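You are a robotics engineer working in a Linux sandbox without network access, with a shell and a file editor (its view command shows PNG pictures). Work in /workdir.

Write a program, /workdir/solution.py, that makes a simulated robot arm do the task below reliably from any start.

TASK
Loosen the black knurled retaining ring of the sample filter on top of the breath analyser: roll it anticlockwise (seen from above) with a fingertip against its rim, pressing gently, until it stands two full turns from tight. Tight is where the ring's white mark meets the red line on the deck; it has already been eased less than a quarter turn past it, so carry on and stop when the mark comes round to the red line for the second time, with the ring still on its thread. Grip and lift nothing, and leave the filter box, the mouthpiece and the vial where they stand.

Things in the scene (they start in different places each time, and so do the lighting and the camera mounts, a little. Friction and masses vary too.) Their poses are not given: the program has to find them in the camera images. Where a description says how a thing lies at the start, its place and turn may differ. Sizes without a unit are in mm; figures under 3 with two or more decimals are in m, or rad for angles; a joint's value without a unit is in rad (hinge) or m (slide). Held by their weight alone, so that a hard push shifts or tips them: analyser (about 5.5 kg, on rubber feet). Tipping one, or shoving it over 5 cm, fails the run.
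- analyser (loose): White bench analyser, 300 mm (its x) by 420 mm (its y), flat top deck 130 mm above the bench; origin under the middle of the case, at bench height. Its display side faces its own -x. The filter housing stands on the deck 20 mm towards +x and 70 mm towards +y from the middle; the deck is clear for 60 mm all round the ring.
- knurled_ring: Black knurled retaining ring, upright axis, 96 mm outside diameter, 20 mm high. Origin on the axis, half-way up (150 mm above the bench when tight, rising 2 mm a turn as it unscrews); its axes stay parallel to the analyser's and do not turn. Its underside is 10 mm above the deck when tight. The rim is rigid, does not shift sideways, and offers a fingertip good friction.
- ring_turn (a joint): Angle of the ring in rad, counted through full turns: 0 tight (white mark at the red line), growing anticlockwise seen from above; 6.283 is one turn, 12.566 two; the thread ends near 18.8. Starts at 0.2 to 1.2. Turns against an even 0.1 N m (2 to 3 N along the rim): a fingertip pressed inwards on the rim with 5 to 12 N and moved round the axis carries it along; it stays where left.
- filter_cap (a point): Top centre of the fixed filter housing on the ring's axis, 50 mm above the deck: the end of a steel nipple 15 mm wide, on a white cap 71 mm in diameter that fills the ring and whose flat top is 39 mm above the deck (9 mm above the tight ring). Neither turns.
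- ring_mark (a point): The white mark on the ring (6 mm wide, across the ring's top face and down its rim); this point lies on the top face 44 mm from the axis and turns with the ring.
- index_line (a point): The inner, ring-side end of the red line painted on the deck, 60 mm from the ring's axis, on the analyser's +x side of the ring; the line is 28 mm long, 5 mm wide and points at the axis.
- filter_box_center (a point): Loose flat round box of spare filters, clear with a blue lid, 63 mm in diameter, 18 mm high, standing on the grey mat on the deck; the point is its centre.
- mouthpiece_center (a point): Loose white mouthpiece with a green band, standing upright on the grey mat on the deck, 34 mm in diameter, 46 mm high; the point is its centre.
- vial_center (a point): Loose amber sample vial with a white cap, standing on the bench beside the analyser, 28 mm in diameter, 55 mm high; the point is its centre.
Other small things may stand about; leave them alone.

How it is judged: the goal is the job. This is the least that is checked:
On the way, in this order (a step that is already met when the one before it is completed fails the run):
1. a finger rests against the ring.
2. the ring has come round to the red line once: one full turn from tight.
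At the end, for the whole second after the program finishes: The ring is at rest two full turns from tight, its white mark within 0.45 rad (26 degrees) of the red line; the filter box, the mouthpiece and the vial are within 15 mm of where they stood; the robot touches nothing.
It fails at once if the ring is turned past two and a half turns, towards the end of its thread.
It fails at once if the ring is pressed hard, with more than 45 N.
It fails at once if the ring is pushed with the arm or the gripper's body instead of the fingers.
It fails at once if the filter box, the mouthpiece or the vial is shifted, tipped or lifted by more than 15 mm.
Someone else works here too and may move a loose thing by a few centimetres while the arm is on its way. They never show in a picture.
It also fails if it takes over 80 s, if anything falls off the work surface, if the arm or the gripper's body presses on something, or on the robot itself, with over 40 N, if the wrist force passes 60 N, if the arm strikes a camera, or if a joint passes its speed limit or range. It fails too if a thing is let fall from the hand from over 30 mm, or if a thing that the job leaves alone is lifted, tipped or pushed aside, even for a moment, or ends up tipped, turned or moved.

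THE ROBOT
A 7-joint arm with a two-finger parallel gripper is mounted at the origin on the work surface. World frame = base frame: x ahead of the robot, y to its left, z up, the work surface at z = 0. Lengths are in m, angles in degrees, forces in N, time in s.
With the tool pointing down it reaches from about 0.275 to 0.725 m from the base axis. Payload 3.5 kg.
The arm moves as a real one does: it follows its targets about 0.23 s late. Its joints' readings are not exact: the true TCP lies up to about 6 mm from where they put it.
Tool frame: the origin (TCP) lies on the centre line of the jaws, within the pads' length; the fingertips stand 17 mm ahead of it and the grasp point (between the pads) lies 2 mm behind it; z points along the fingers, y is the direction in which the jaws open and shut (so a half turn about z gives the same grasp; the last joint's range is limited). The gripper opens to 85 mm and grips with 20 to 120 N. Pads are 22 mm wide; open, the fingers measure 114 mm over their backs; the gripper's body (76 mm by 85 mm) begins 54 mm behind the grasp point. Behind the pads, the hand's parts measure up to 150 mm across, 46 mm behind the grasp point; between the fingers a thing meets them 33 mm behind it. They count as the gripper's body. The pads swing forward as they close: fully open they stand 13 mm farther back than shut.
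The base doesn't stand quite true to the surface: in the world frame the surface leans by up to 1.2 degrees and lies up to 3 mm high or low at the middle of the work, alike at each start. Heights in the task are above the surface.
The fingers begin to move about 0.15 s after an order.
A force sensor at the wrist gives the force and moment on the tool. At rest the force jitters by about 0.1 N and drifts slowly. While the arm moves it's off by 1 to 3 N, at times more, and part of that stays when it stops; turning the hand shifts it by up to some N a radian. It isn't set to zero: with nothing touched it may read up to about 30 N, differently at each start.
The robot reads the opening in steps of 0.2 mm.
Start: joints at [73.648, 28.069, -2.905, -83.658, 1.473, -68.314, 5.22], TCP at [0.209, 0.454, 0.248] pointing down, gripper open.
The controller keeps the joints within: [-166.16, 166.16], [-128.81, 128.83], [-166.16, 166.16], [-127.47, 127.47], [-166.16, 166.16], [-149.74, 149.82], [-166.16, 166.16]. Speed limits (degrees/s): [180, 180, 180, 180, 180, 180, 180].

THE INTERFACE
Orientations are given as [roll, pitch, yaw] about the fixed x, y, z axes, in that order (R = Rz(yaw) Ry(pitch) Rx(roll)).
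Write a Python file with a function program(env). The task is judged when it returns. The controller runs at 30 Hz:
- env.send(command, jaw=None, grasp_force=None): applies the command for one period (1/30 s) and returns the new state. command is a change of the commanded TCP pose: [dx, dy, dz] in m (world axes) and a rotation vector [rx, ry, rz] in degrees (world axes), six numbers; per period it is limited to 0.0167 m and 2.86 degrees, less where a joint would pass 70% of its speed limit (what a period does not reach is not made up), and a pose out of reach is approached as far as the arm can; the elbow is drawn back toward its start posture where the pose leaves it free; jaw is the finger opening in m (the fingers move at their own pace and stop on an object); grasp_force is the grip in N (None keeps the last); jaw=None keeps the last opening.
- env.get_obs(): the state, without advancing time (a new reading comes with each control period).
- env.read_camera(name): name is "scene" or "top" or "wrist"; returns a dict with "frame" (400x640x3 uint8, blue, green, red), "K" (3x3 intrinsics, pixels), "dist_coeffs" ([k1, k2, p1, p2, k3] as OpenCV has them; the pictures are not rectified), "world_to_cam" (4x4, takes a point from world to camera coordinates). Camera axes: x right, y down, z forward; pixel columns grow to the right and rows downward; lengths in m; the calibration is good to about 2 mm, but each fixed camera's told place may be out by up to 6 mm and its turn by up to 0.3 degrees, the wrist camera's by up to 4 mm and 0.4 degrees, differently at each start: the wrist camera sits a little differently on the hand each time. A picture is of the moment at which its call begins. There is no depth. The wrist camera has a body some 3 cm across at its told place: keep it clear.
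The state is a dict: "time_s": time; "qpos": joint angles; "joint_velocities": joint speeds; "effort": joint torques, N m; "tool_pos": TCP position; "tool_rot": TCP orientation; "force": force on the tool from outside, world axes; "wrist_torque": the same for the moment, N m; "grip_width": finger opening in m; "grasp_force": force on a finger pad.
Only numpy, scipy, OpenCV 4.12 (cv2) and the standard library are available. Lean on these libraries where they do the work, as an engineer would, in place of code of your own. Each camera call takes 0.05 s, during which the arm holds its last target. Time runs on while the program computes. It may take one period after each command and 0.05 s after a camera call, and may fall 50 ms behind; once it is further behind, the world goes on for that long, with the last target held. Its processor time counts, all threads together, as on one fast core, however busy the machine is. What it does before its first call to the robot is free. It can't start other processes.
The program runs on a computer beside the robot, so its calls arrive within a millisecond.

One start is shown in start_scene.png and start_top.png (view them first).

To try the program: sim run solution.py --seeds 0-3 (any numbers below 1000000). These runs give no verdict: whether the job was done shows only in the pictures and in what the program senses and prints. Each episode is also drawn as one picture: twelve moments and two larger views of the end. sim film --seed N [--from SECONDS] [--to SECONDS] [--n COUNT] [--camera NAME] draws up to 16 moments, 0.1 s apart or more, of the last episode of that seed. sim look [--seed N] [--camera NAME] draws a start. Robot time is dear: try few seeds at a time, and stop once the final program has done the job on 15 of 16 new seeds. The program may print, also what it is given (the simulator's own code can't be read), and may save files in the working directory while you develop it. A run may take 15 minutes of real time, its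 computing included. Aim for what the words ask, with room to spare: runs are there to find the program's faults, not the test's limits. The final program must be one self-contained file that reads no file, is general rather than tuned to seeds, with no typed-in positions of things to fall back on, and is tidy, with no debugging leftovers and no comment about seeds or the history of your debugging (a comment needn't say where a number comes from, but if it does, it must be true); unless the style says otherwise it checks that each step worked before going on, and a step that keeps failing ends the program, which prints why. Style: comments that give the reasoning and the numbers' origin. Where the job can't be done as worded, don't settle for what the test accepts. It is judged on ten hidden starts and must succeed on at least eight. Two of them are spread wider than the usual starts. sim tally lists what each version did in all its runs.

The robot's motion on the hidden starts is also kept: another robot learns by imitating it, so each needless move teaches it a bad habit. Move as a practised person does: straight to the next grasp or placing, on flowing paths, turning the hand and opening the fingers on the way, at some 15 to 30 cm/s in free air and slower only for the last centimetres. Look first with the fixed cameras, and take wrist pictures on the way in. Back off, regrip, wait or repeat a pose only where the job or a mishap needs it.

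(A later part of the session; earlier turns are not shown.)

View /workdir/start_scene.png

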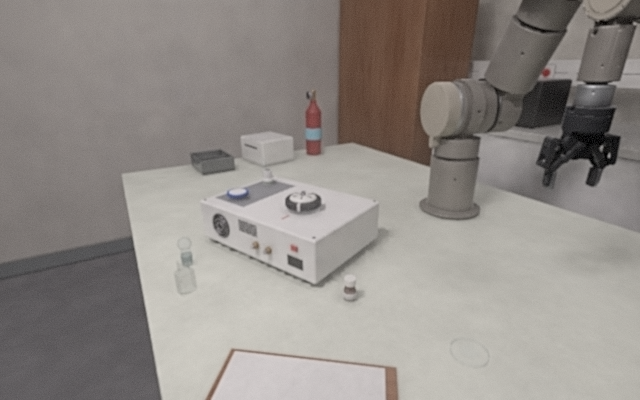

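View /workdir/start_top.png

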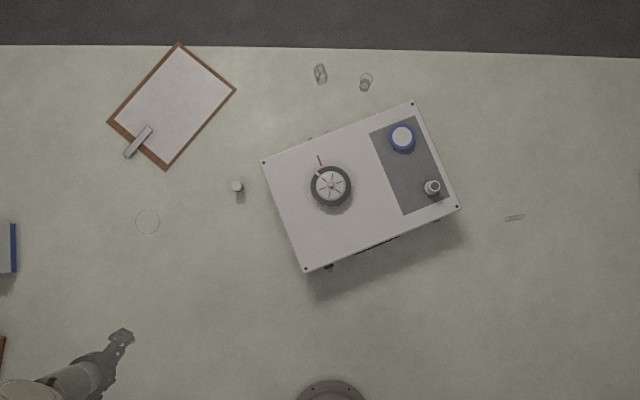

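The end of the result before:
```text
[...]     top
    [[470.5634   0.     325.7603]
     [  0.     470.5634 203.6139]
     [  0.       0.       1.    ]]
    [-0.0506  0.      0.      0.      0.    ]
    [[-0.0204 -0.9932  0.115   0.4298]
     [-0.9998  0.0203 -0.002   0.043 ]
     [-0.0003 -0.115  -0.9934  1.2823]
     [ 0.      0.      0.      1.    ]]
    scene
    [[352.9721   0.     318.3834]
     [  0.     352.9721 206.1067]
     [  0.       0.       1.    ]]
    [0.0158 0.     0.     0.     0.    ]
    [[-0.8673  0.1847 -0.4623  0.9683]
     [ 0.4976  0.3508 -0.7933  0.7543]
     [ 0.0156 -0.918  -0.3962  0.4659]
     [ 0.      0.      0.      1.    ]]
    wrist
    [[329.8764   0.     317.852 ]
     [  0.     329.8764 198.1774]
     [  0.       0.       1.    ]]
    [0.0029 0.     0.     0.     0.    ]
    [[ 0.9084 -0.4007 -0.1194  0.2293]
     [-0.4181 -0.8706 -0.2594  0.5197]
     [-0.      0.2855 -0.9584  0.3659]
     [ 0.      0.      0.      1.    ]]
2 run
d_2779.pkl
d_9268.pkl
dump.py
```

```bash
cd /workdir; cat > dev/vis0.py <<'E'
import numpy as np, cv2
def project(cam,P):
    T=cam['world_to_cam']; Q=P.reshape(-1,3)@T[:3,:3].T+T[:3,3]
    x=Q[:,:2]/Q[:,2:]; k=cam['dist_coeffs']; r2=(x*x).sum(1,keepdims=True)
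    x=x*(1+k[0]*r2+k[1]*r2**2); K=cam['K']
    return (x*[K[0,0],K[1,1]]+K[:2,2]).reshape(P.shape[:-1]+(2,))
def sample(cam,P,img=None):
    uv=project(cam,P).astype(np.float32)
    return cv2.remap(cam['frame'] if img is None else img,uv[...,0],uv[...,1],cv2.INTER_LINEAR)
def find_ring(cam):
    s=0.002; xs=np.arange(0.2,0.85,s); ys=np.arange(-0.4,0.4,s)
    X,Y=np.meshgrid(xs,ys,indexing='ij')
    g=sample(cam,np.dstack([X,Y,np.full_like(X,0.16)])).mean(2).astype(np.float32)
    a=np.arange(-30,31)*s; r=np.hypot(*np.meshgrid(a,a))
    t=1-((r>0.0355)&(r<0.048)).astype(np.float32)
    m=cv2.matchTemplate(g,t,cv2.TM_CCOEFF_NORMED)
    i,j=np.unravel_index(m.argmax(),m.shape)
    return np.array([xs[i+30],ys[j+30],0.16]),m.max()
E
cat > dev/exp1_body.py <<'E'
import pickle
from scipy.spatial.transform import Rotation as Ro
def program(env):
    np.set_printoptions(precision=4,suppress=True)
    log=[];pics=[]
    o=env.get_obs(); top=env.read_camera('top'); pics.append(('top',o,top))
    C,sc=find_ring(top); print(C,sc)
    o=env.get_obs()
    st={'p':np.array(o['tool_pos']),'R':Ro.from_euler('xyz',o['tool_rot'],degrees=True),'o':o}
    def go(p,R=None,jaw=None,tag=''):
        R=st['R'] if R is None else R
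        o=env.send(np.r_[p-st['p'],(R*st['R'].inv()).as_rotvec(degrees=True)],jaw=jaw,grasp_force=40)
        st.update(p=p.copy(),R=R,o=o); log.append((tag,p.copy(),o)); return o
    def pic(n='wrist'): pics.append((n,env.get_obs(),env.read_camera(n)))
    def line(p1,T,R1=None,every=0,tag=''):
        p0=st['p'];R0=st['R'];N=int(T*30);rv=np.zeros(3) if R1 is None else (R1*R0.inv()).as_rotvec()
        for i in range(1,N+1):
            u=i/N;u=u**3*(10-15*u+6*u*u)
            go(p0+(p1-p0)*u,Ro.from_rotvec(rv*u)*R0,jaw=0.0,tag=tag)
            if every and i%every==0: pic()
    R1=Ro.from_euler('xyz',[180,0,0],degrees=True)
    P=np.array([C[0]-0.085,C[1],0.25])
    line(P,3.0,R1,every=15,tag='go')
    line(P,0.5);pic()
    o=st['o'];print(o['tool_pos']-P,o['tool_rot'])
    Rm=Ro.from_euler('xyz',o['tool_rot'],degrees=True)
    off=P-o['tool_pos']
    P[2]=0.13+0.016+0.017
    line(P+off,1.5,R1*Rm.inv()*R1,every=15,tag='down'); line(st['p'],0.5);pic();pic('scene');pic('top')
    o=st['o'];print(o['tool_pos']-P,o['tool_rot'],o['grip_width'],o['grasp_force'])
    f0=np.mean([l[2]['force'] for l in log[-6:]],0)
    for i in range(300):
        o=go(st['p']+[0.005/30,0,0],tag='touch')
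        if np.linalg.norm((o['force']-f0)[:2])>3:break
    line(st['p'],0.6,tag='hold'); pic()
    print('touch',st['o']['tool_pos'],st['o']['force']-f0)
    th=np.pi
    for i in range(30*36):
        o=st['o'];f=(o['force']-f0)[:2]
        d=o['tool_pos'][:2]-C[:2];n=d/np.linalg.norm(d)
        if np.linalg.norm(f)>3:
            a=np.arctan2(f[1],f[0])+0.28*min(1,i/30); n=0.5*n+0.5*np.array([np.cos(a),np.sin(a)]);n/=np.linalg.norm(n)
        t=np.array([-n[1],n[0]])
        v=t*0.013*min(1,i/30)+n*np.clip((f@n-8)*0.0005,-0.005,0.008)
        go(st['p']+np.r_[v/30,0],tag='orb')
        if np.linalg.norm(f)>32: print('abort');break
        if i%45==0: pic()
        if i%180==0: pic('scene');pic('top')
    line(st['p']+np.r_[n*0.015,0],0.7,tag='off');line(st['p'],0.5,tag='off')
    pickle.dump((log,pics,f0,C),open('/workdir/dev/e1.pkl','wb'))
E
cat dev/vis0.py dev/exp1_body.py > dev/exp1.py; sim run dev/exp1.py --seeds 0
```

```text
seed 0: ran (52.43 s, 0.07 s of it while the program computed)
  peaks (forces smoothed over 0.04 s; joint_speed as a share of its limit): {'wrist_N': 12.92, 'joint_speed': 0.19}
  printed:
    [0.526 0.034 0.16 ] 0.8345256
    [0.0021 0.0031 0.0062] [179.9988  -0.7655  -0.0539]
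    [-0.0001 -0.0002 -0.001 ] [179.9801   0.0521  -0.0185] 0.0 0.0
    touch [0.4657 0.0337 0.1625] [-8.0658  0.8655  4.217 ]
seed 0 drawn, picture: /workdir/pics/film_3_0.png
1 run
```

```bash
cd /workdir; cat > dev/pl.py <<'E'
import pickle,numpy as np,cv2
log,pics,f0,C=pickle.load(open('dev/e1.pkl','rb'))
w=[p for p in pics if p[0]=='wrist'];print(len(w))
def mont(ims,n,sc=1):
    ims=[cv2.resize(i,None,fx=sc,fy=sc,interpolation=cv2.INTER_AREA) for i in ims]
    while len(ims)%n: ims.append(ims[0]*0)
    return np.vstack([np.hstack(ims[i:i+n]) for i in range(0,len(ims),n)])
cv2.imwrite('m.png',mont([p[2]['frame'] for p in w[2:]],5,0.6))
cv2.imwrite('m2.png',mont([w[i][2]['frame'] for i in (6,10,11)]+[p[2]['frame'] for p in pics if p[0]!='wrist'][1:6],2))
np.set_printoptions(precision=2,suppress=True,linewidth=150)
k=[i for i,l in enumerate(log) if l[0]=='hold']
for l in log[k[0]-10:k[-1]+5]: print(l[0],l[1]*1e3,l[2]['tool_pos']*1e3,l[2]['force']-f0)
try:
    import matplotlib; print('mpl')
except: pass
E
python3 dev/pl.py
```

View /workdir/m.png

View /workdir/m2.png

```text
36
touch [463.45  30.85 156.83] [464.64  33.83 162.89] [-0.23 -0.24 -0.13]
touch [463.61  30.85 156.83] [464.81  33.83 162.89] [-0.25 -0.26 -0.16]
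touch [463.78  30.85 156.83] [464.98  33.83 162.89] [-0.51 -0.01 -0.17]
touch [463.95  30.85 156.83] [465.14  33.83 162.89] [-0.34  0.04 -0.22]
touch [464.11  30.85 156.83] [465.31  33.83 162.89] [-0.3   0.13 -0.17]
touch [464.28  30.85 156.83] [465.45  33.83 162.89] [-0.64 -0.03 -0.07]
touch [464.45  30.85 156.83] [465.47  33.82 162.85] [-1.26 -0.05  0.2 ]
touch [464.61  30.85 156.83] [465.49  33.81 162.83] [-1.91  0.05  0.46]
touch [464.78  30.85 156.83] [465.51  33.81 162.79] [-2.46  0.14  0.78]
touch [464.95  30.85 156.83] [465.54  33.8  162.77] [-3.11  0.17  1.21]
hold [464.95  30.85 156.83] [465.57  33.79 162.74] [-3.7   0.44  1.39]
hold [464.95  30.85 156.83] [465.59  33.79 162.71] [-4.61  0.39  1.64]
hold [464.95  30.85 156.83] [465.62  33.78 162.68] [-5.36  0.54  1.96]
hold [464.95  30.85 156.83] [465.64  33.77 162.64] [-6.16  0.5   2.64]
hold [464.95  30.85 156.83] [465.67  33.77 162.62] [-6.73  0.71  2.83]
hold [464.95  30.85 156.83] [465.68  33.76 162.6 ] [-7.09  0.68  2.97]
hold [464.95  30.85 156.83] [465.68  33.76 162.59] [-7.22  0.64  3.26]
hold [464.95  30.85 156.83] [465.69  33.76 162.59] [-7.33  0.63  3.26]
hold [464.95  30.85 156.83] [465.69  33.75 162.58] [-7.38  0.73  3.15]
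hold [464.95  30.85 156.83] [465.69  33.75 162.57] [-7.3   0.79  3.36]
hold [464.95  30.85 156.83] [465.69  33.75 162.56] [-7.5   0.72  3.45]
hold [464.95  30.85 156.83] [465.7   33.75 162.54] [-7.46  0.86  3.69]
hold [464.95  30.85 156.83] [465.7   33.75 162.53] [-7.68  0.82  3.65]
hold [464.95  30.85 156.83] [465.7   33.75 162.53] [-7.87  0.73  3.87]
hold [464.95  30.85 156.83] [465.7   33.75 162.51] [-7.73  0.8   3.82]
hold [464.95  30.85 156.83] [465.71  33.75 162.5 ] [-7.82  0.82  4.01]
hold [464.95  30.85 156.83] [465.71  33.75 162.49] [-8.02  0.95  4.07]
hold [464.95  30.85 156.83] [465.71  33.75 162.48] [-8.07  0.87  4.22]
orb [464.94  30.85 156.83] [465.72  33.75 162.46] [-8.34  0.82  4.47]
orb [464.94  30.84 156.83] [465.73  33.74 162.42] [-8.71  0.69  4.75]
orb [464.92  30.81 156.83] [465.73  33.74 162.42] [-8.75  0.96  4.69]
orb [464.91  30.77 156.83] [465.73  33.75 162.42] [-8.61  0.97  4.9 ]
```

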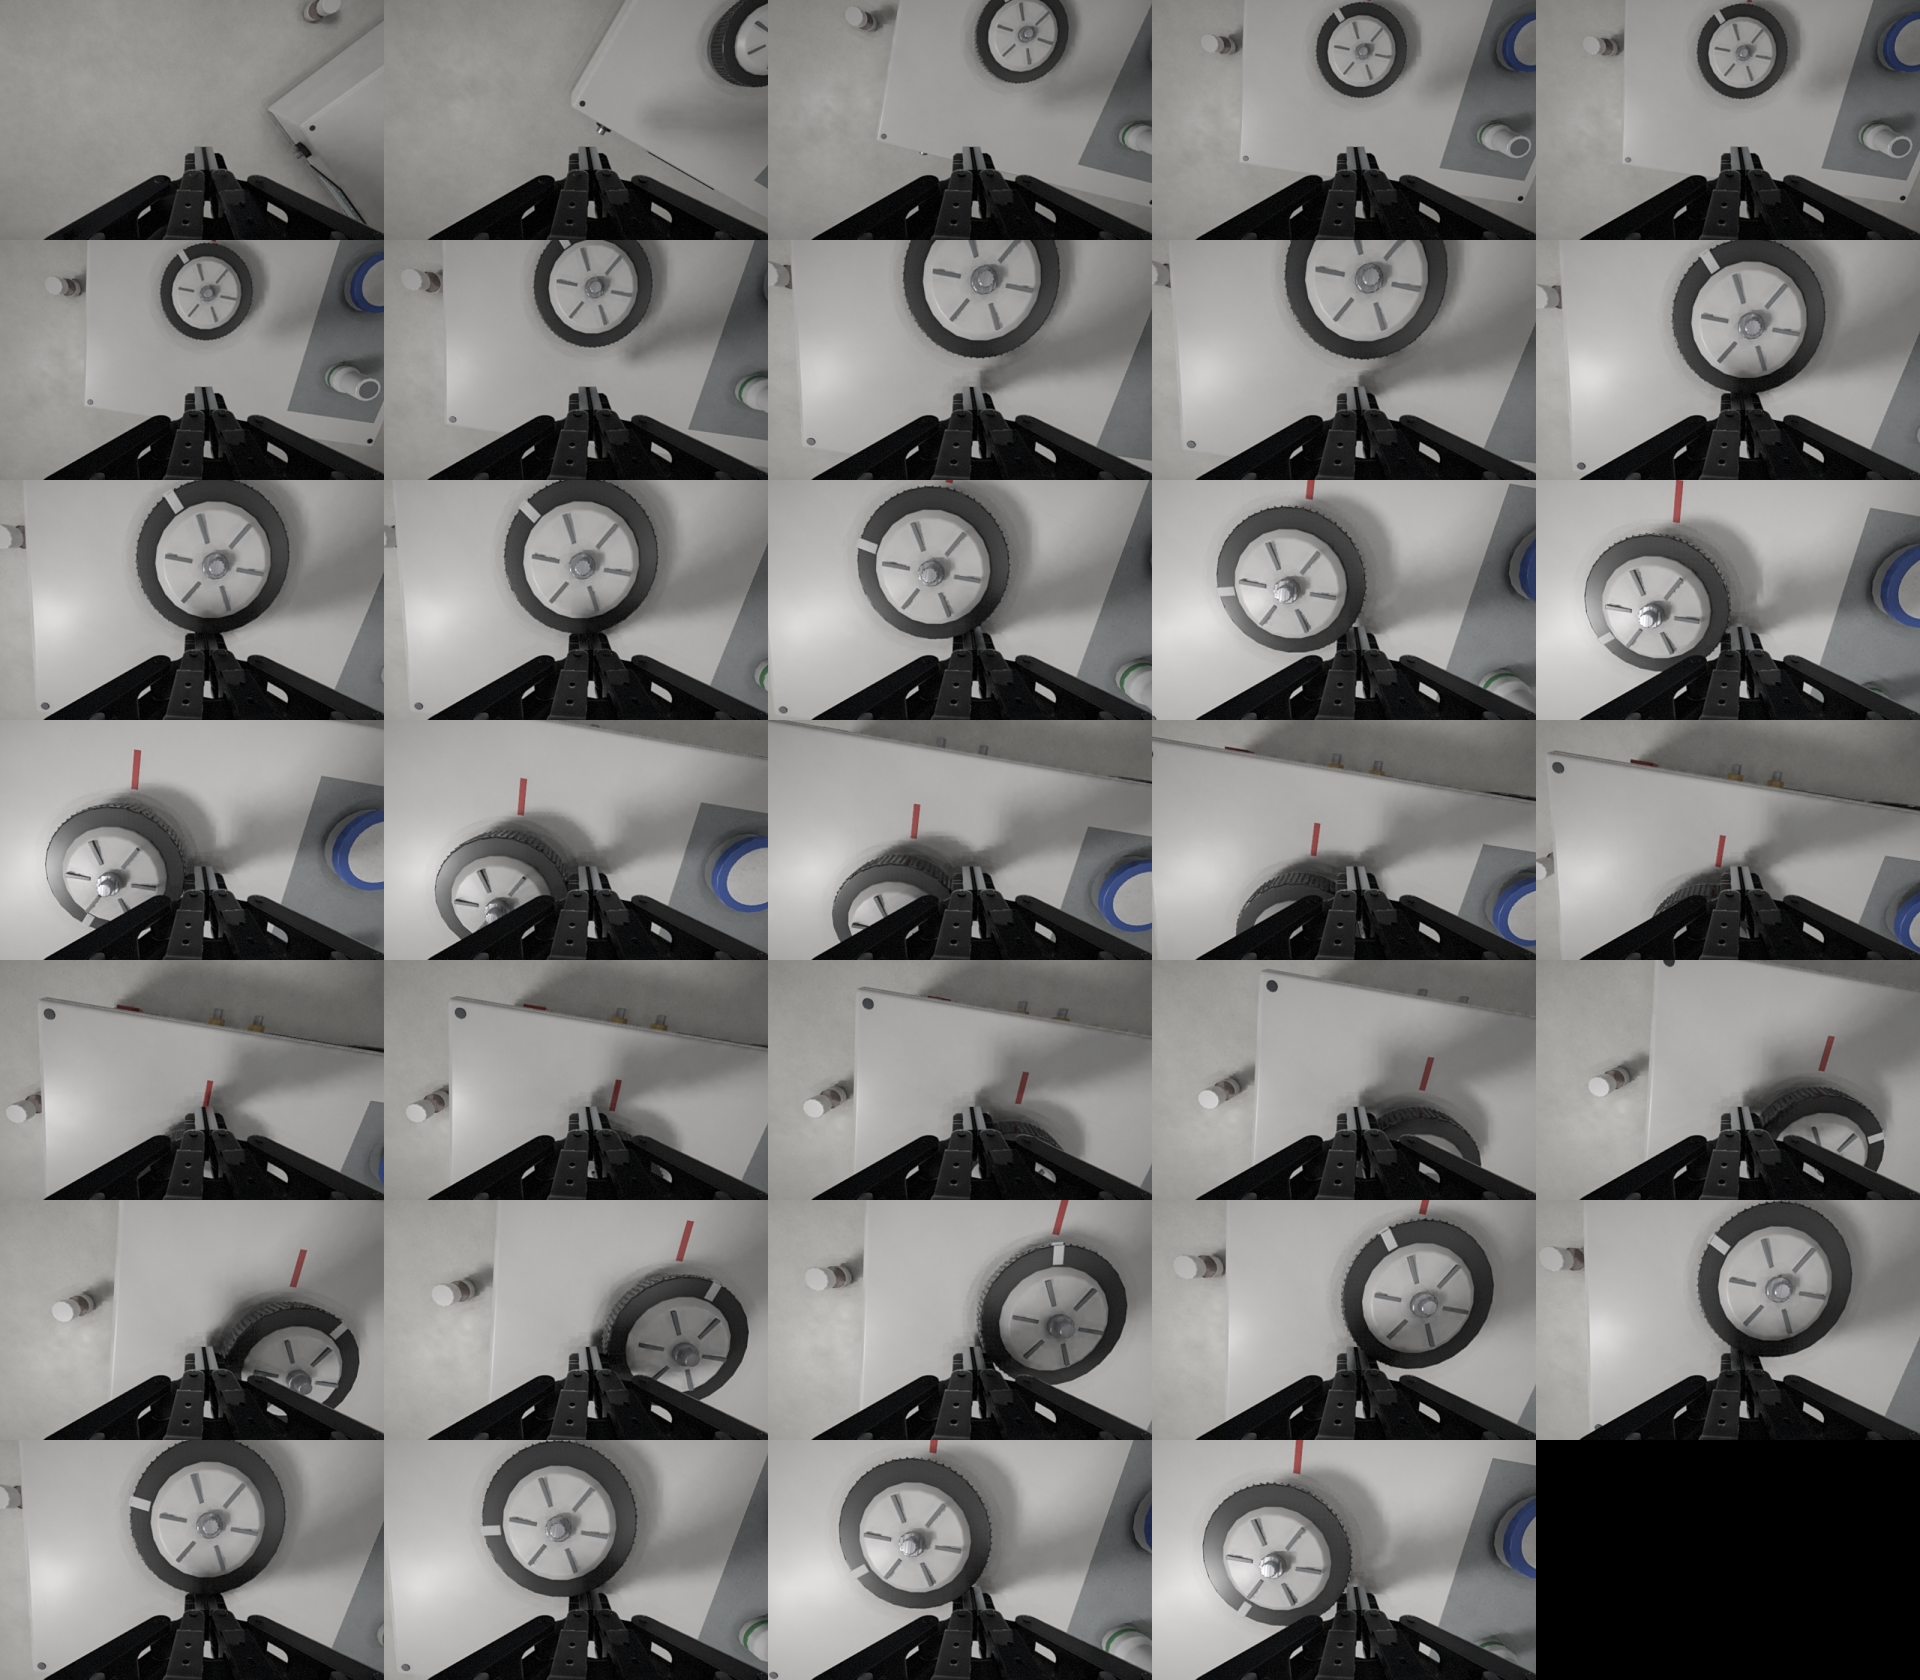

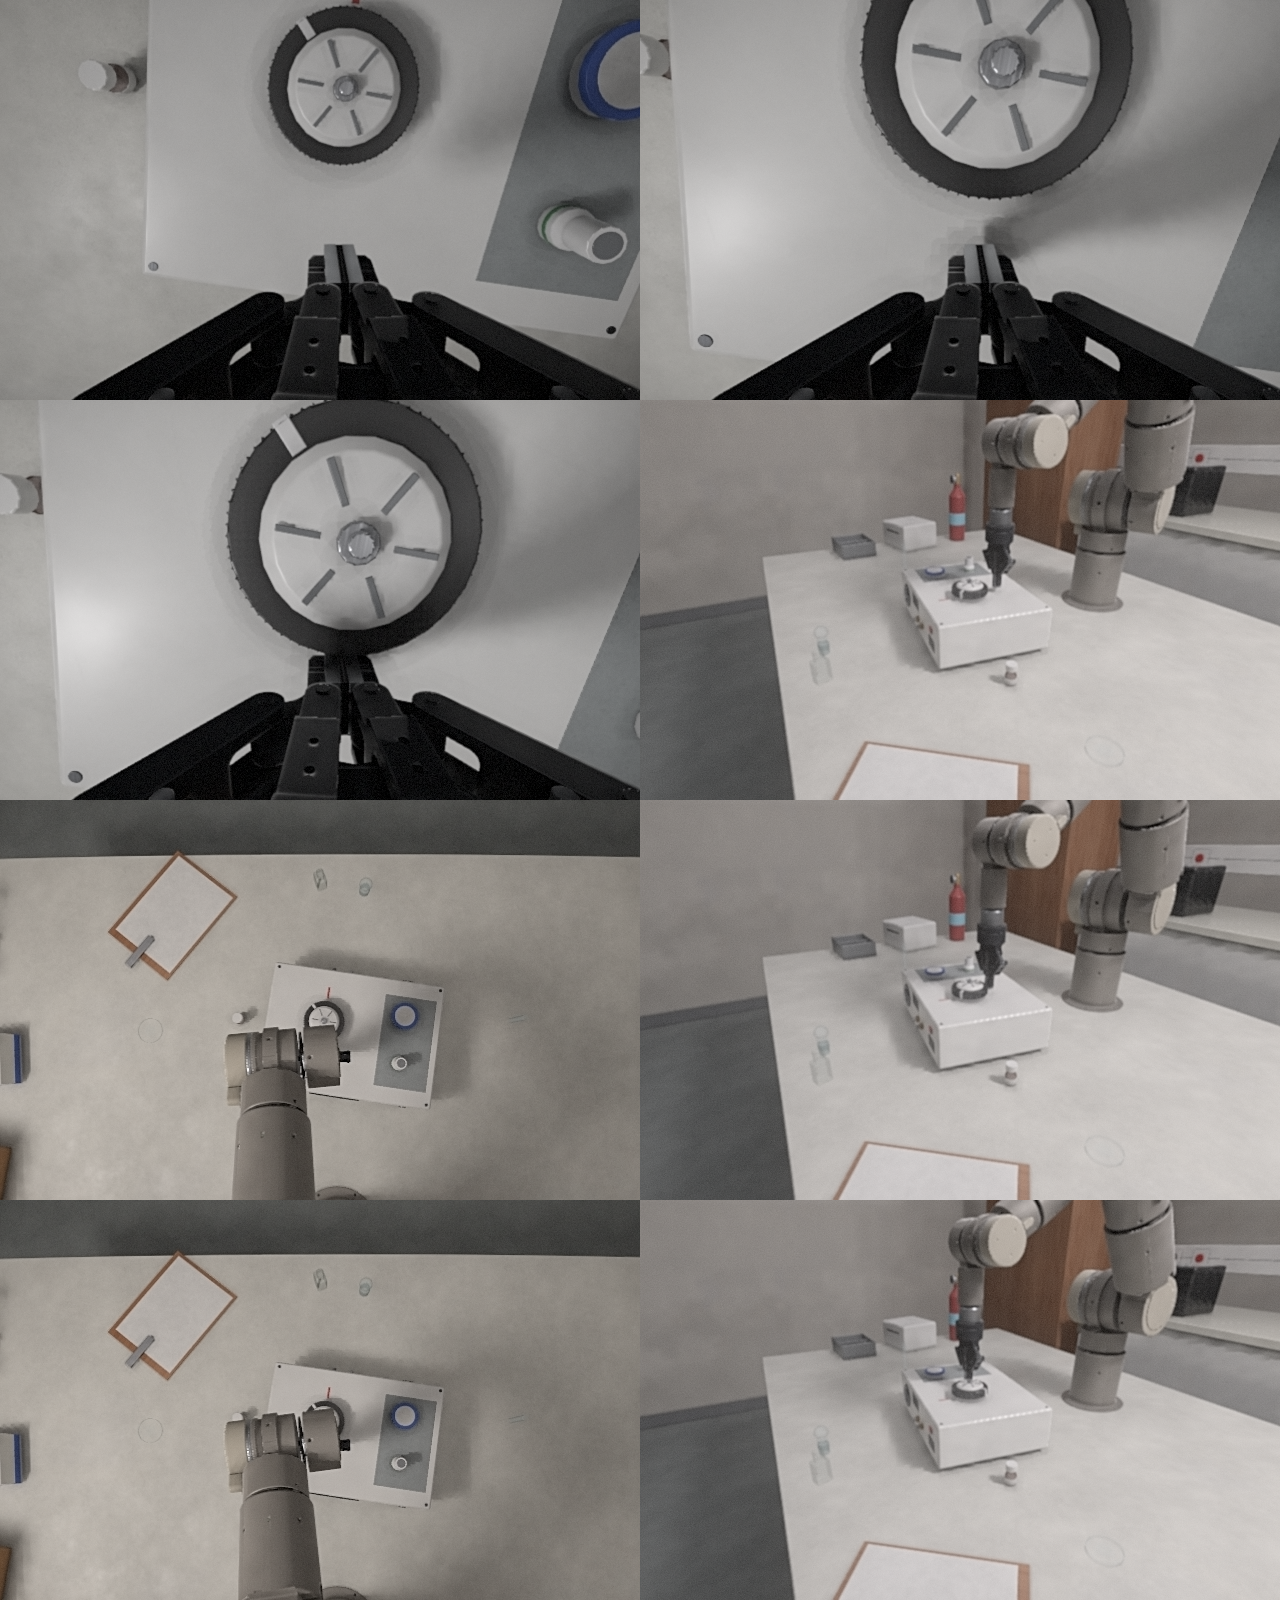

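```bash
cd /workdir; cat > dev/plot.py <<'E'
import numpy as np,cv2
def plot(panels,fn,W=1400,H=220):
    out=[]
    for title,x,ys in panels:
        im=np.full((H,W,3),255,np.uint8); x=np.asarray(x,float); ys=[np.asarray(y,float) for y in ys]
        lo=min(np.nanmin(y) for y in ys);hi=max(np.nanmax(y) for y in ys)+1e-9
        fx=lambda v:(60+(v-x.min())/(np.ptp(x))*(W-70)); fy=lambda v:(H-15-(v-lo)/(hi-lo)*(H-30))
        for v in np.linspace(lo,hi,6):
            cv2.line(im,(60,int(fy(v))),(W,int(fy(v))),(220,)*3);cv2.putText(im,'%.2f'%v,(0,int(fy(v))+4),0,.4,(0,0,0))
        for v in np.linspace(x.min(),x.max(),13):
            cv2.line(im,(int(fx(v)),0),(int(fx(v)),H),(220,)*3);cv2.putText(im,'%.1f'%v,(int(fx(v))-20,H-2),0,.4,(0,0,0))
        for y,c in zip(ys,[(0,0,220),(0,150,0),(220,0,0),(0,0,0),(200,0,200)]):
            cv2.polylines(im,[np.c_[fx(x),fy(y)].astype(np.int32)],False,c,1,cv2.LINE_AA)
        cv2.putText(im,title,(70,12),0,.5,(0,0,0));out.append(im)
    cv2.imwrite(fn,np.vstack(out))
E
cat > dev/pl2.py <<'E'
import pickle,numpy as np,sys
sys.path.insert(0,'dev');from plot import *
from scipy.optimize import least_squares
log,pics,f0,C=pickle.load(open('dev/e1.pkl','rb'))
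L=[l for l in log if l[0] in('orb','off')]
p=np.array([l[2]['tool_pos'] for l in L]);c=np.array([l[1] for l in L]);f=np.array([l[2]['force']-f0 for l in L]);t=np.array([l[2]['time_s'] for l in L])
rot=np.array([l[2]['tool_rot'] for l in L]);rot[:,0]=rot[:,0]%360-180
m=slice(0,1080)
def sd(q,P):
    d=np.abs(P[:,:2]-q[:2])-q[2:4]; return np.linalg.norm(np.maximum(d,0),axis=1)+np.minimum(d.max(1),0)-q[4]
r=least_squares(lambda q:sd(q,p[m])*1e3,[C[0],C[1],.011,.007,.048]);print(r.x,r.fun.std());q=r.x
r2=least_squares(lambda q:sd(q,c[m])*1e3,[C[0],C[1],.011,.007,.048]);print(r2.x,r2.fun.std())
d=p[:,:2]-q[:2];n=np.sign(d)*np.maximum(np.abs(d)-q[2:4],0);n/=np.linalg.norm(n,axis=1)[:,None]
fn=(f[:,:2]*n).sum(1);ft=n[:,0]*f[:,1]-n[:,1]*f[:,0]
ang=np.degrees(np.unwrap(np.arctan2(d[:,1],d[:,0])))
plot([('fn ft fz',t,[fn,ft,f[:,2]]),('ang',t,[ang]),('res meas/cmd',t[m],[r.fun,r2.fun]),('r',t,[np.linalg.norm(d,axis=1)*1e3]),('z',t,[p[:,2]*1e3]),('rot',t,rot.T),('grip',t,[[l[2]['grip_width']*1e3 for l in L],[l[2]['grasp_force'] for l in L]])],'m.png')
print(f[-5:],L[0][2]['qpos'])
L=[l for l in log if l[0] in('go','','down')]
p=np.array([l[2]['tool_pos'] for l in L]);c=np.array([l[1] for l in L]);f=np.array([l[2]['force']-f0 for l in L]);t=np.array([l[2]['time_s'] for l in L])
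plot([('f',t,f.T),('c-p',t,(c-p).T*1e3),('c[-7]-p',t[7:],(c[:-7]-p[7:]).T*1e3)],'m2.png')
E
python3 dev/pl2.py
```

View /workdir/m.png

View /workdir/m2.png

```text
[0.52444087 0.02935235 0.00113742 0.00489223 0.05745259] 0.34944547294246253
[5.22665633e-01 2.68635183e-02 4.92990975e-04 3.58903653e-03
 5.79612037e-02] 0.6123738374641123
[[-0.18965705  0.22829436  0.04959289]
 [-0.12066719  0.15394327  0.01305748]
 [-0.05917772  0.1216326   0.01977427]
 [-0.05377851  0.14097933 -0.00676164]
 [-0.0958789   0.15505479  0.16529262]] [ 15.92734542  31.739206    -7.19210836 -95.51250284   4.73352359
 -53.21803496   7.0007978 ]
```

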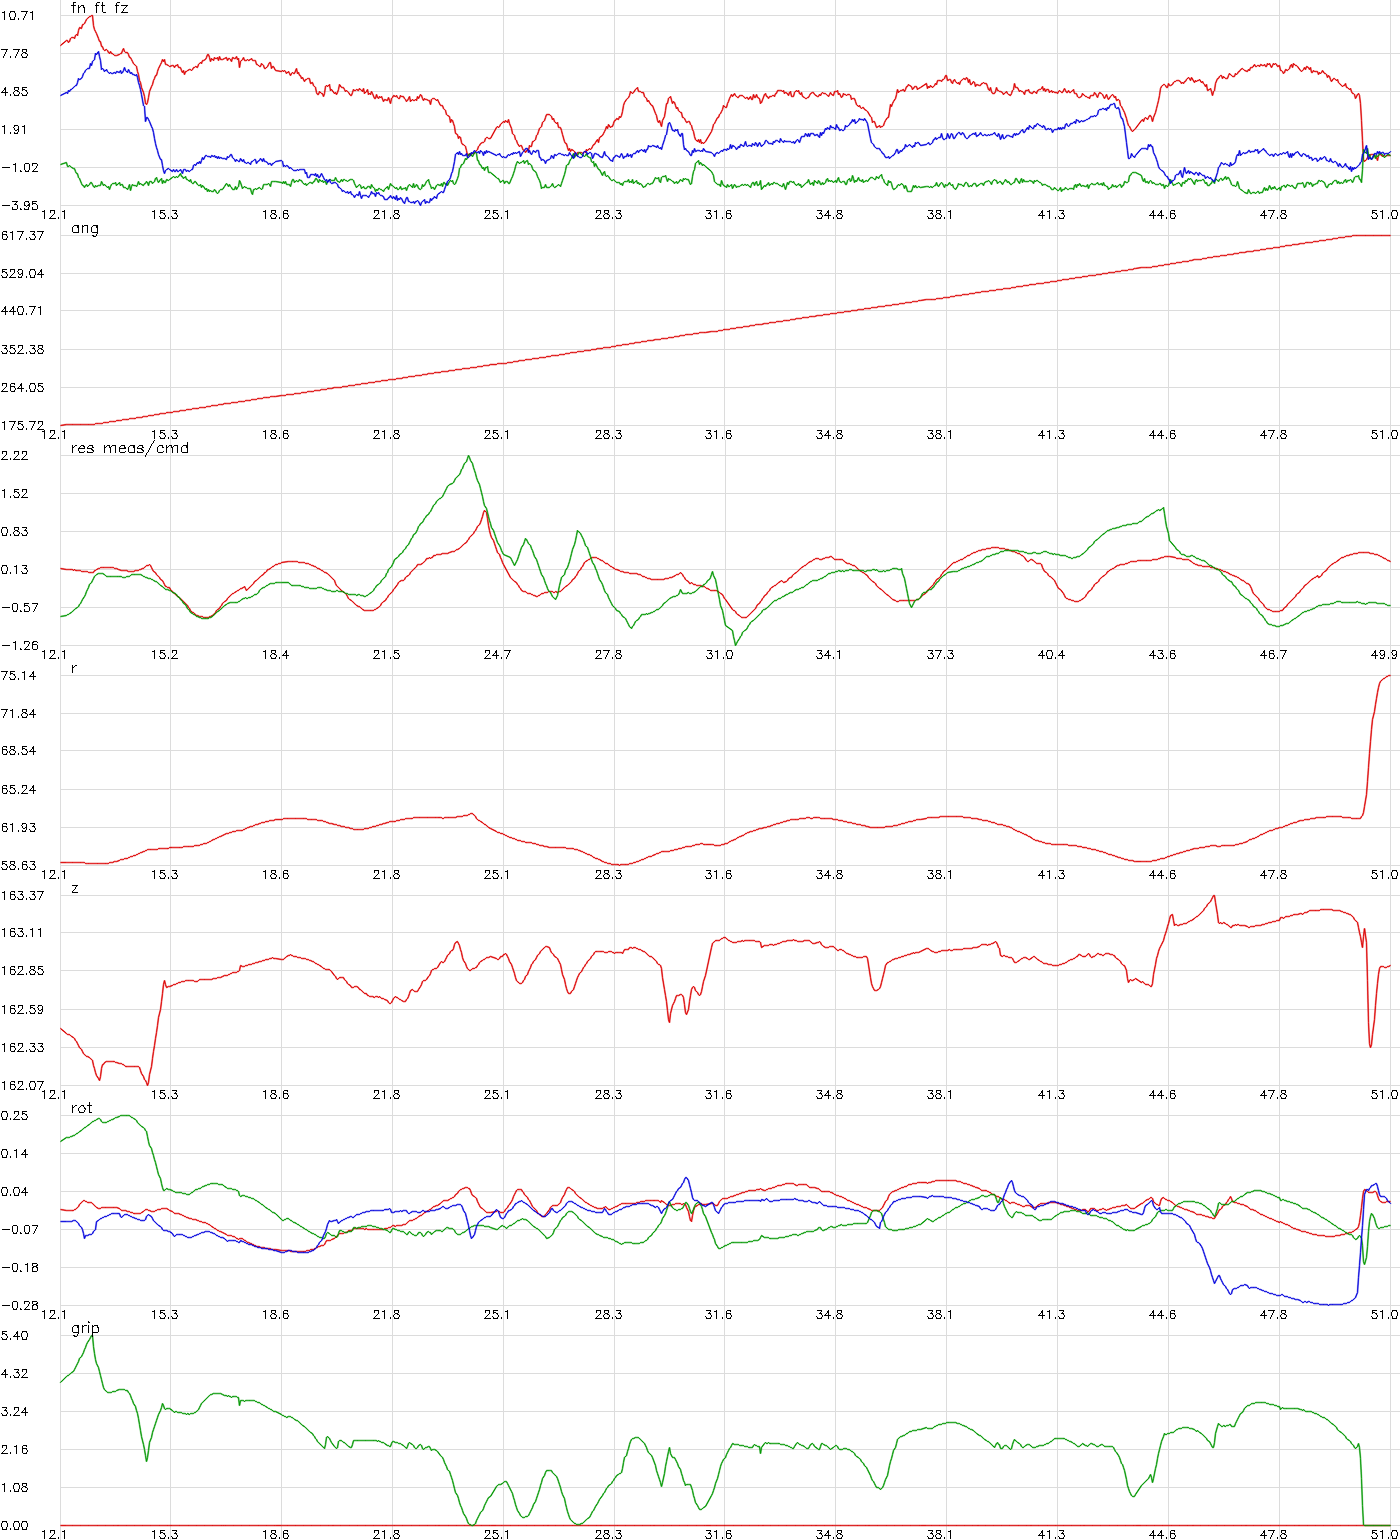

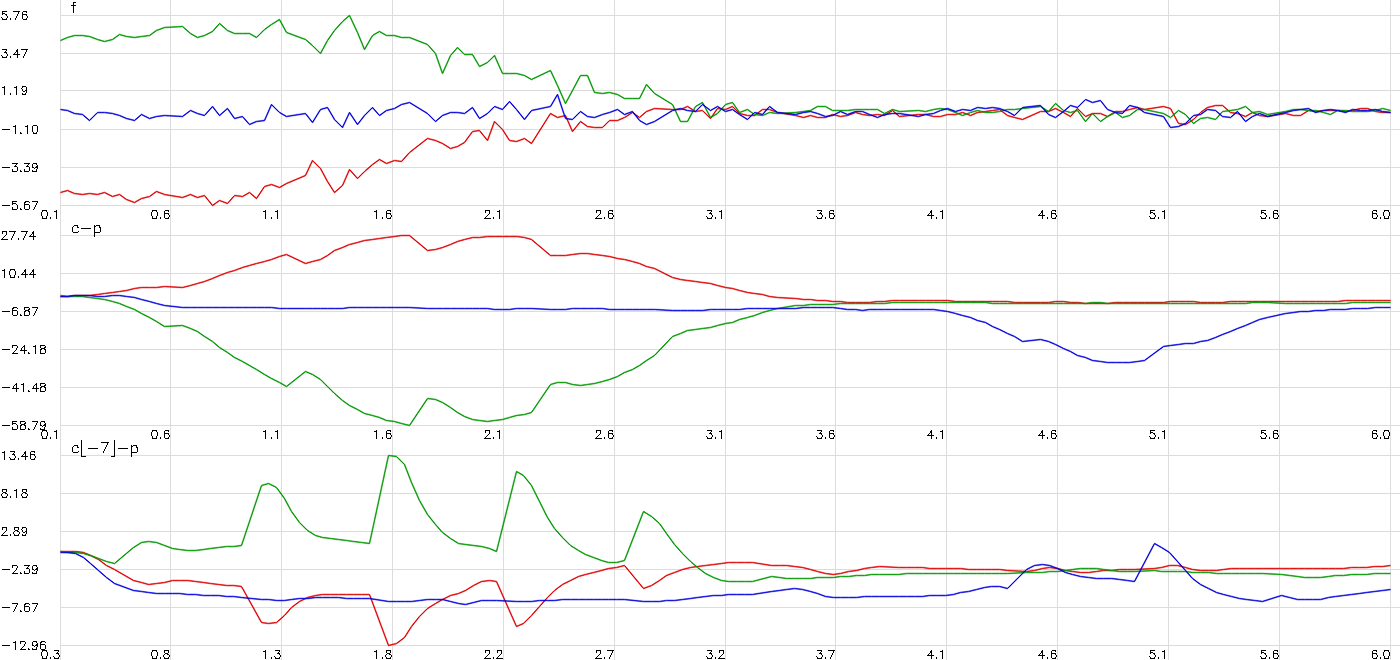

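```bash
cd /workdir; cat > dev/vis.py <<'E'
import cv2
import numpy as np
from scipy.optimize import least_squares
from scipy.spatial.transform import Rotation

RING_R=0.048; RING_H=0.020; CAP_R=0.0355; DECK_TO_TOP=0.030; TIP_AHEAD=0.017; PAD_HALF_WIDTH=0.011
UP=np.array([0,0,1.])
def radial(angle):
    """Horizontal unit vector(s) at the given bearing(s)."""
    return np.stack([np.cos(angle), np.sin(angle), np.zeros_like(angle)], axis=-1)
def wrap(angle):
    return (angle + np.pi) % (2 * np.pi) - np.pi

class View:
    """One picture, sampled at world points."""

    def __init__(self, shot, state=None):
        self.frame = shot["frame"].astype(np.float32)
        self.K = np.asarray(shot["K"])
        self.dist = np.asarray(shot["dist_coeffs"])
        self.to_cam = np.asarray(shot["world_to_cam"])
        self.eye = np.linalg.inv(self.to_cam)[:3, 3]
        self.last_row = self.frame.shape[0] - 2
        if state is not None:
            # The hand fills the wrist picture from its fingertips down. 12 rows are
            # 5.5 mm there, enough for the 4 mm by which the camera's place may be out.
            hand = Rotation.from_euler("xyz", state["tool_rot"], degrees=True)
            tip = state["tool_pos"] + hand.apply([PAD_HALF_WIDTH, 0.0, TIP_AHEAD])
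            self.last_row = self.pixels(tip)[1] - 12

    def pixels(self, points):
        # cv2.projectPoints also works out a Jacobian, too slow for whole search grids.
        local = points @ self.to_cam[:3, :3].T + self.to_cam[:3, 3]
        xy = local[..., :2] / np.maximum(local[..., 2:], 1e-3)
        r2 = np.minimum((xy ** 2).sum(-1, keepdims=True), 2.0)
        k1, k2, _, _, k3 = self.dist
        xy = xy * (1 + r2 * (k1 + r2 * (k2 + r2 * k3)))
        return xy * np.diag(self.K)[:2] + self.K[:2, 2]

    def sample(self, points):
        """Colours at a 2-D array of world points, and which of them are in sight."""
        uv = self.pixels(points).astype(np.float32)
        u, v = uv[..., 0], uv[..., 1]
        seen = (u > 1) & (u < self.frame.shape[1] - 2) & (v > 1) & (v < self.last_row)
        return cv2.remap(self.frame, uv, None, cv2.INTER_LINEAR), seen

def search_ring(view, around, reach):
    step = 0.003
    axis = np.arange(-reach - 0.06, reach + 0.06, step)
    dx, dy = np.meshgrid(axis, axis, indexing="ij")
    grid = around + np.dstack([dx, dy, np.zeros_like(dx)])
    colour, seen = view.sample(grid)
    seen = seen.astype(np.float32)
    light = colour.max(axis=2) * seen
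    radius = np.hypot(*np.mgrid[-20:21, -20:21]) * step

    def band(inner, outer):
        kernel = ((radius >= inner) & (radius <= outer)).astype(np.float32)
        kernel /= kernel.sum()
        share = cv2.filter2D(seen, -1, kernel, borderType=cv2.BORDER_CONSTANT)
        total = cv2.filter2D(light, -1, kernel, borderType=cv2.BORDER_CONSTANT)
        return total / np.maximum(share, 1e-3), share

    cap, _ = band(0.012, CAP_R - 0.003)
    ring, share = band(CAP_R + 0.002, RING_R - 0.001)
    deck, _ = band(RING_R + 0.003, 0.060)
    white = np.minimum(cap, deck)
    contrast = np.where(share > 0.65, (white - ring) / (white + 20), 0)
    best = np.unravel_index(contrast.argmax(), contrast.shape)
    return grid[best], contrast[best]

def fit_ring(view, centre, free_height):
    bearings = np.linspace(0, 2 * np.pi, 90, endpoint=False)
    out = radial(bearings)
    centre=centre.copy()
    for span in (0.007, 0.004):
        # The outline is the rim's lower edge where the rim faces the camera, else its upper.
        facing = out @ (view.eye - centre) > RING_R
        drop = np.outer(facing, -RING_H * UP)
        offsets = np.linspace(-span, span, 29)
        points = (centre + drop)[:, None] + out[:, None] * (RING_R + offsets)[None, :, None]
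        colour, seen = view.sample(points)
        light = colour.mean(axis=2)
        rise = cv2.GaussianBlur(np.gradient(light, axis=1), (7, 1), 1.5)
        peak = rise.argmax(axis=1)
        good = seen.all(axis=1) & (peak > 1) & (peak < 27) & (light[:,-3:].mean(1)>1.3*light[:,:3].mean(1))
        if good.sum() < 45:
            return None
        edge = points[good, peak[good]]
        rays = edge - view.eye
        depth = drop[good, 2]

        def misfit(q):
            z = q[2] if free_height else centre[2]
            hit = view.eye + rays * ((z + depth - view.eye[2]) / rays[:, 2])[:, None]
            return np.linalg.norm(hit[:, :2] - q[:2], axis=1) - RING_R

        fit = least_squares(misfit, centre[:3 if free_height else 2], loss="soft_l1", f_scale=0.0005, x_scale=0.001,gtol=None,xtol=1e-4)
        centre[:len(fit.x)] = fit.x
    return centre, np.median(np.abs(fit.fun)), good.sum()

BEARINGS = np.radians(np.arange(360.0))
def polar(view, centre, radii):
    return view.sample(centre + radial(BEARINGS)[:, None] * radii[None, :, None])
def peak_bearing(score, half_width):
    near = score.argmax() + np.arange(-half_width, half_width + 1)
    weight = np.maximum(score[near % 360] - score.max() / 2, 0)
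    return np.radians(near @ weight / weight.sum())
def find_line(view, centre):
    colour, seen = polar(view, centre - DECK_TO_TOP * UP, np.linspace(0.064, 0.085, 8))
    redness = (colour[..., 2] - colour[..., :2].mean(axis=2)) / (colour.sum(axis=2) / 3 + 20)
    score = (redness * seen).sum(axis=1) / np.maximum(seen.sum(axis=1), 4)
    score -= np.maximum(np.roll(score, 8), np.roll(score, -8))
    return peak_bearing(score, 5), score.max()
def find_mark(view, centre):
    colour, seen = polar(view, centre, np.linspace(0.042, 0.046, 5))
    light = cv2.blur(colour.mean(axis=(1, 2))[None], (3, 1))[0]
    seen = seen.all(axis=1)
    beside = np.maximum(np.roll(light, 9), np.roll(light, -9))
    score = (light - beside) / (light + 20) * (seen & np.roll(seen, 9) & np.roll(seen, -9))
    s2=score.copy(); s2[(score.argmax()+np.arange(-10,11))%360]=0
    return peak_bearing(score, 6), score.max(), s2.max()
E
cat > dev/t1.py <<'E'
import pickle,sys,time
sys.path.insert(0,'dev');from vis import *;from plot import *
np.set_printoptions(precision=4,suppress=True,linewidth=170)
log,pics,f0,C=pickle.load(open('dev/e1.pkl','rb'))
Cv=None
for n,o,s in pics:
    if n=='scene' or (n=='top' and o['time_s']>1):continue
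    t=time.process_time()
    v=View(s,o if n=='wrist' else None)
    c,sc=search_ring(v,C if n=='wrist' else np.array([.5,0,.16]),0.07 if n=='wrist' else 0.35)
    r=fit_ring(v,c,n=='wrist')
    if r is not None and o['time_s']<7: Cv=r[0]
    l=find_line(v,Cv);m=find_mark(v,Cv)
    print(n,'%.1f'%o['time_s'],o['tool_pos'],c,'%.2f'%sc,r and (r[0],round(r[1]*1e3,2).item(),r[2].item()),np.array(l),np.array(m),'%.0fms'%((time.process_time()-t)*1e3))
L=[l for l in log if l[0]=='orb' and l[2]['grasp_force']>1]
p=np.array([l[2]['tool_pos'] for l in L])
def rho(a,q):
    c,s=np.abs(np.cos(a)),np.abs(np.sin(a)); out=[]
    for x,y in q.reshape(-1,2):
        r=x*c+y*s+np.sqrt(RING_R**2-(x*s-y*c)**2)
        r=np.where(s*(RING_R+x)<c*y,(RING_R+x)/np.maximum(c,1e-6),r); r=np.where(c*(RING_R+y)<s*x,(RING_R+y)/np.maximum(s,1e-6),r); out.append(r)
    return np.max(out,0)
def res(q):
    d=p[:,:2]-q[:2];return (np.hypot(*d.T)-rho(np.arctan2(d[:,1],d[:,0]),q[2:]))*1e3
r=least_squares(res,[.524,.029,.011,.007,.006,.014],x_scale=1e-3);print(r.x,r.fun.std(),np.abs(r.fun).max())
E
python3 dev/t1.py
```

```text
top 0.0 [0.2064 0.4513 0.2422] [0.525 0.034 0.16 ] 0.53 (array([0.5259, 0.0331, 0.16  ]), 0.38, 88) [6.1243 0.2139] [0.5876 0.6538 0.0664] 50ms
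wrist 0.6 [0.2103 0.4504 0.2467] [ 0.396 -0.096  0.16 ] 0.00 None [nan  0.] [nan  0.  0.] 9ms
wrist 1.1 [0.237  0.4048 0.2494] [ 0.396 -0.096  0.16 ] 0.00 None [nan  0.] [nan  0.  0.] 8ms
wrist 1.6 [0.296  0.3015 0.2515] [ 0.396 -0.096  0.16 ] 0.00 None [nan  0.] [nan  0.  0.] 8ms
wrist 2.2 [0.3661 0.1746 0.2541] [0.444 0.027 0.16 ] 0.13 None [4.1099 0.002 ] [2.2061 0.1516 0.0659] 7ms
wrist 2.8 [0.42   0.076  0.2559] [0.525 0.027 0.16 ] 0.55 (array([0.5241, 0.0272, 0.1575]), 0.44, 65) [5.4034 0.0022] [1.2244 0.0142 0.0106] 10ms
wrist 3.3 [0.4416 0.0399 0.2559] [0.525 0.027 0.16 ] 0.54 (array([0.5235, 0.0285, 0.1601]), 0.14, 79) [5.5299 0.002 ] [0.5802 0.6292 0.0224] 11ms
wrist 3.9 [0.4431 0.0371 0.2562] [0.525 0.027 0.16 ] 0.54 (array([0.5235, 0.0285, 0.1602]), 0.16, 81) [5.2061 0.0013] [0.581  0.6287 0.023 ] 10ms
wrist 4.4 [0.4435 0.0369 0.2511] [0.525 0.027 0.16 ] 0.54 (array([0.5235, 0.0285, 0.1602]), 0.19, 79) [2.2689 0.0021] [0.5811 0.6259 0.0189] 10ms
wrist 5.0 [0.4424 0.0351 0.2056] [0.525 0.027 0.16 ] 0.54 (array([0.5233, 0.0282, 0.1605]), 0.14, 67) [5.279  0.0026] [3.4001 0.0171 0.0105] 11ms
wrist 5.5 [0.4413 0.034  0.1665] [0.522 0.027 0.16 ] 0.54 (array([0.5232, 0.0279, 0.1607]), 0.12, 59) [3.5256 0.0018] [1.9206 0.0288 0.0136] 11ms
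wrist 6.0 [0.4409 0.0338 0.162 ] [0.522 0.027 0.16 ] 0.53 (array([0.5231, 0.0278, 0.1608]), 0.15, 57) [3.6652 0.0012] [1.9326 0.027  0.0144] 11ms
wrist 12.0 [0.4657 0.0337 0.1625] [0.522 0.027 0.16 ] 0.52 (array([0.523 , 0.0278, 0.1605]), 0.12, 52) [2.1293 0.0016] [0.5833 0.5955 0.0265] 11ms
wrist 12.1 [0.4657 0.0337 0.1625] [0.522 0.027 0.16 ] 0.52 (array([0.5231, 0.0278, 0.1605]), 0.11, 52) [2.1817 0.0028] [0.5828 0.6003 0.0238] 9ms
wrist 13.7 [0.4657 0.024  0.1622] [0.522 0.027 0.16 ] 0.50 (array([0.523 , 0.0278, 0.1608]), 0.14, 50) [0.8249 0.0019] [0.7841 0.579  0.0342] 10ms
wrist 15.3 [0.4699 0.0041 0.1627] [0.522 0.027 0.16 ] 0.48 (array([0.523 , 0.0278, 0.1611]), 0.18, 54) [0.7451 0.002 ] [1.2127 0.4985 0.0193] 10ms
wrist 16.8 [ 0.4803 -0.0131  0.1628] [0.525 0.027 0.16 ] 0.44 (array([0.523 , 0.0277, 0.1617]), 0.18, 54) [6.1195 0.4851] [1.6438 0.2837 0.0097] 10ms
wrist 18.4 [ 0.4957 -0.0262  0.1629] [ 0.564 -0.033  0.16 ] 0.10 None [6.1264 0.6388] [6.1261 0.0013 0.    ] 8ms
wrist 20.0 [ 0.5147 -0.0321  0.1628] [ 0.582 -0.024  0.16 ] 0.10 None [6.1262 0.5948] [nan -0. -0.] 8ms
wrist 21.6 [ 0.5344 -0.0321  0.1627] [0.603 0.015 0.16 ] 0.10 None [6.1257 0.5582] [nan -0. -0.] 8ms
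wrist 23.1 [ 0.5535 -0.0263  0.1629] [0.618 0.015 0.16 ] 0.08 None [6.1251 0.5611] [nan -0.  0.] 7ms
wrist 24.7 [ 0.5685 -0.0141  0.1629] [ 0.396 -0.096  0.16 ] 0.00 None [6.1247 0.5842] [nan -0.  0.] 7ms
wrist 26.3 [0.5786 0.0031 0.163 ] [ 0.396 -0.096  0.16 ] 0.00 None [6.1241 0.5985] [nan -0.  0.] 7ms
wrist 27.9 [0.5831 0.0224 0.163 ] [ 0.396 -0.096  0.16 ] 0.00 None [6.1231 0.5902] [nan -0.  0.] 7ms
wrist 29.4 [0.5824 0.0426 0.1629] [ 0.396 -0.096  0.16 ] 0.00 None [6.1248 0.5841] [nan  0.  0.] 7ms
wrist 31.0 [0.5759 0.0611 0.1628] [ 0.396 -0.096  0.16 ] 0.00 None [6.1253 0.4961] [nan  0.  0.] 7ms
wrist 32.6 [0.5638 0.077  0.163 ] [0.63  0.048 0.16 ] 0.04 None [6.1258 0.4863] [nan -0.  0.] 7ms
wrist 34.2 [0.5474 0.0877 0.163 ] [0.615 0.03  0.16 ] 0.14 None [6.1258 0.4955] [nan  0.  0.] 7ms
wrist 35.7 [0.5282 0.0912 0.1629] [0.597 0.03  0.16 ] 0.14 None [6.1259 0.5351] [5.5851 0.5468 0.0313] 7ms
wrist 37.3 [0.5086 0.0899 0.163 ] [0.579 0.072 0.16 ] 0.05 None [6.126  0.5871] [5.8349 0.5664 0.0385] 7ms
wrist 38.9 [0.4902 0.0818 0.163 ] [0.534 0.027 0.16 ] 0.20 None [6.1259 0.6437] [0.0282 0.5568 0.0134] 7ms
wrist 40.5 [0.4768 0.0676 0.1629] [0.522 0.027 0.16 ] 0.54 (array([0.5228, 0.0275, 0.1617]), 0.2, 56) [6.1219 0.1565] [0.4968 0.5952 0.0203] 10ms
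wrist 42.0 [0.4679 0.0498 0.163 ] [0.525 0.027 0.16 ] 0.53 (array([0.523 , 0.0278, 0.1625]), 0.04, 52) [5.5129 0.0019] [0.9335 0.5887 0.0214] 11ms
wrist 43.6 [0.4655 0.0305 0.1628] [0.522 0.027 0.16 ] 0.50 (array([0.523 , 0.0278, 0.1629]), 0.11, 48) [2.1298 0.0016] [1.2906 0.5503 0.0238] 10ms
wrist 45.2 [0.4675 0.0106 0.1632] [0.522 0.027 0.16 ] 0.48 (array([0.523 , 0.0278, 0.1631]), 0.14, 52) [0.7327 0.0017] [1.6262 0.4704 0.0173] 11ms
wrist 46.8 [ 0.4762 -0.0073  0.1632] [0.525 0.027 0.16 ] 0.44 (array([0.523 , 0.0277, 0.1637]), 0.17, 58) [6.1236 0.1575] [4.964  0.0217 0.0102] 10ms
wrist 48.3 [ 0.4896 -0.0224  0.1632] [0.534 0.027 0.16 ] 0.16 None [6.1263 0.642 ] [5.7839 0.0081 0.    ] 8ms
[0.5244 0.0294 0.0106 0.0062 0.0058 0.0136] 0.14361535121855054 0.5446376924201496
/workdir/dev/vis.py:108: RuntimeWarning: invalid value encountered in scalar divide
  return np.radians(near @ weight / weight.sum())
```

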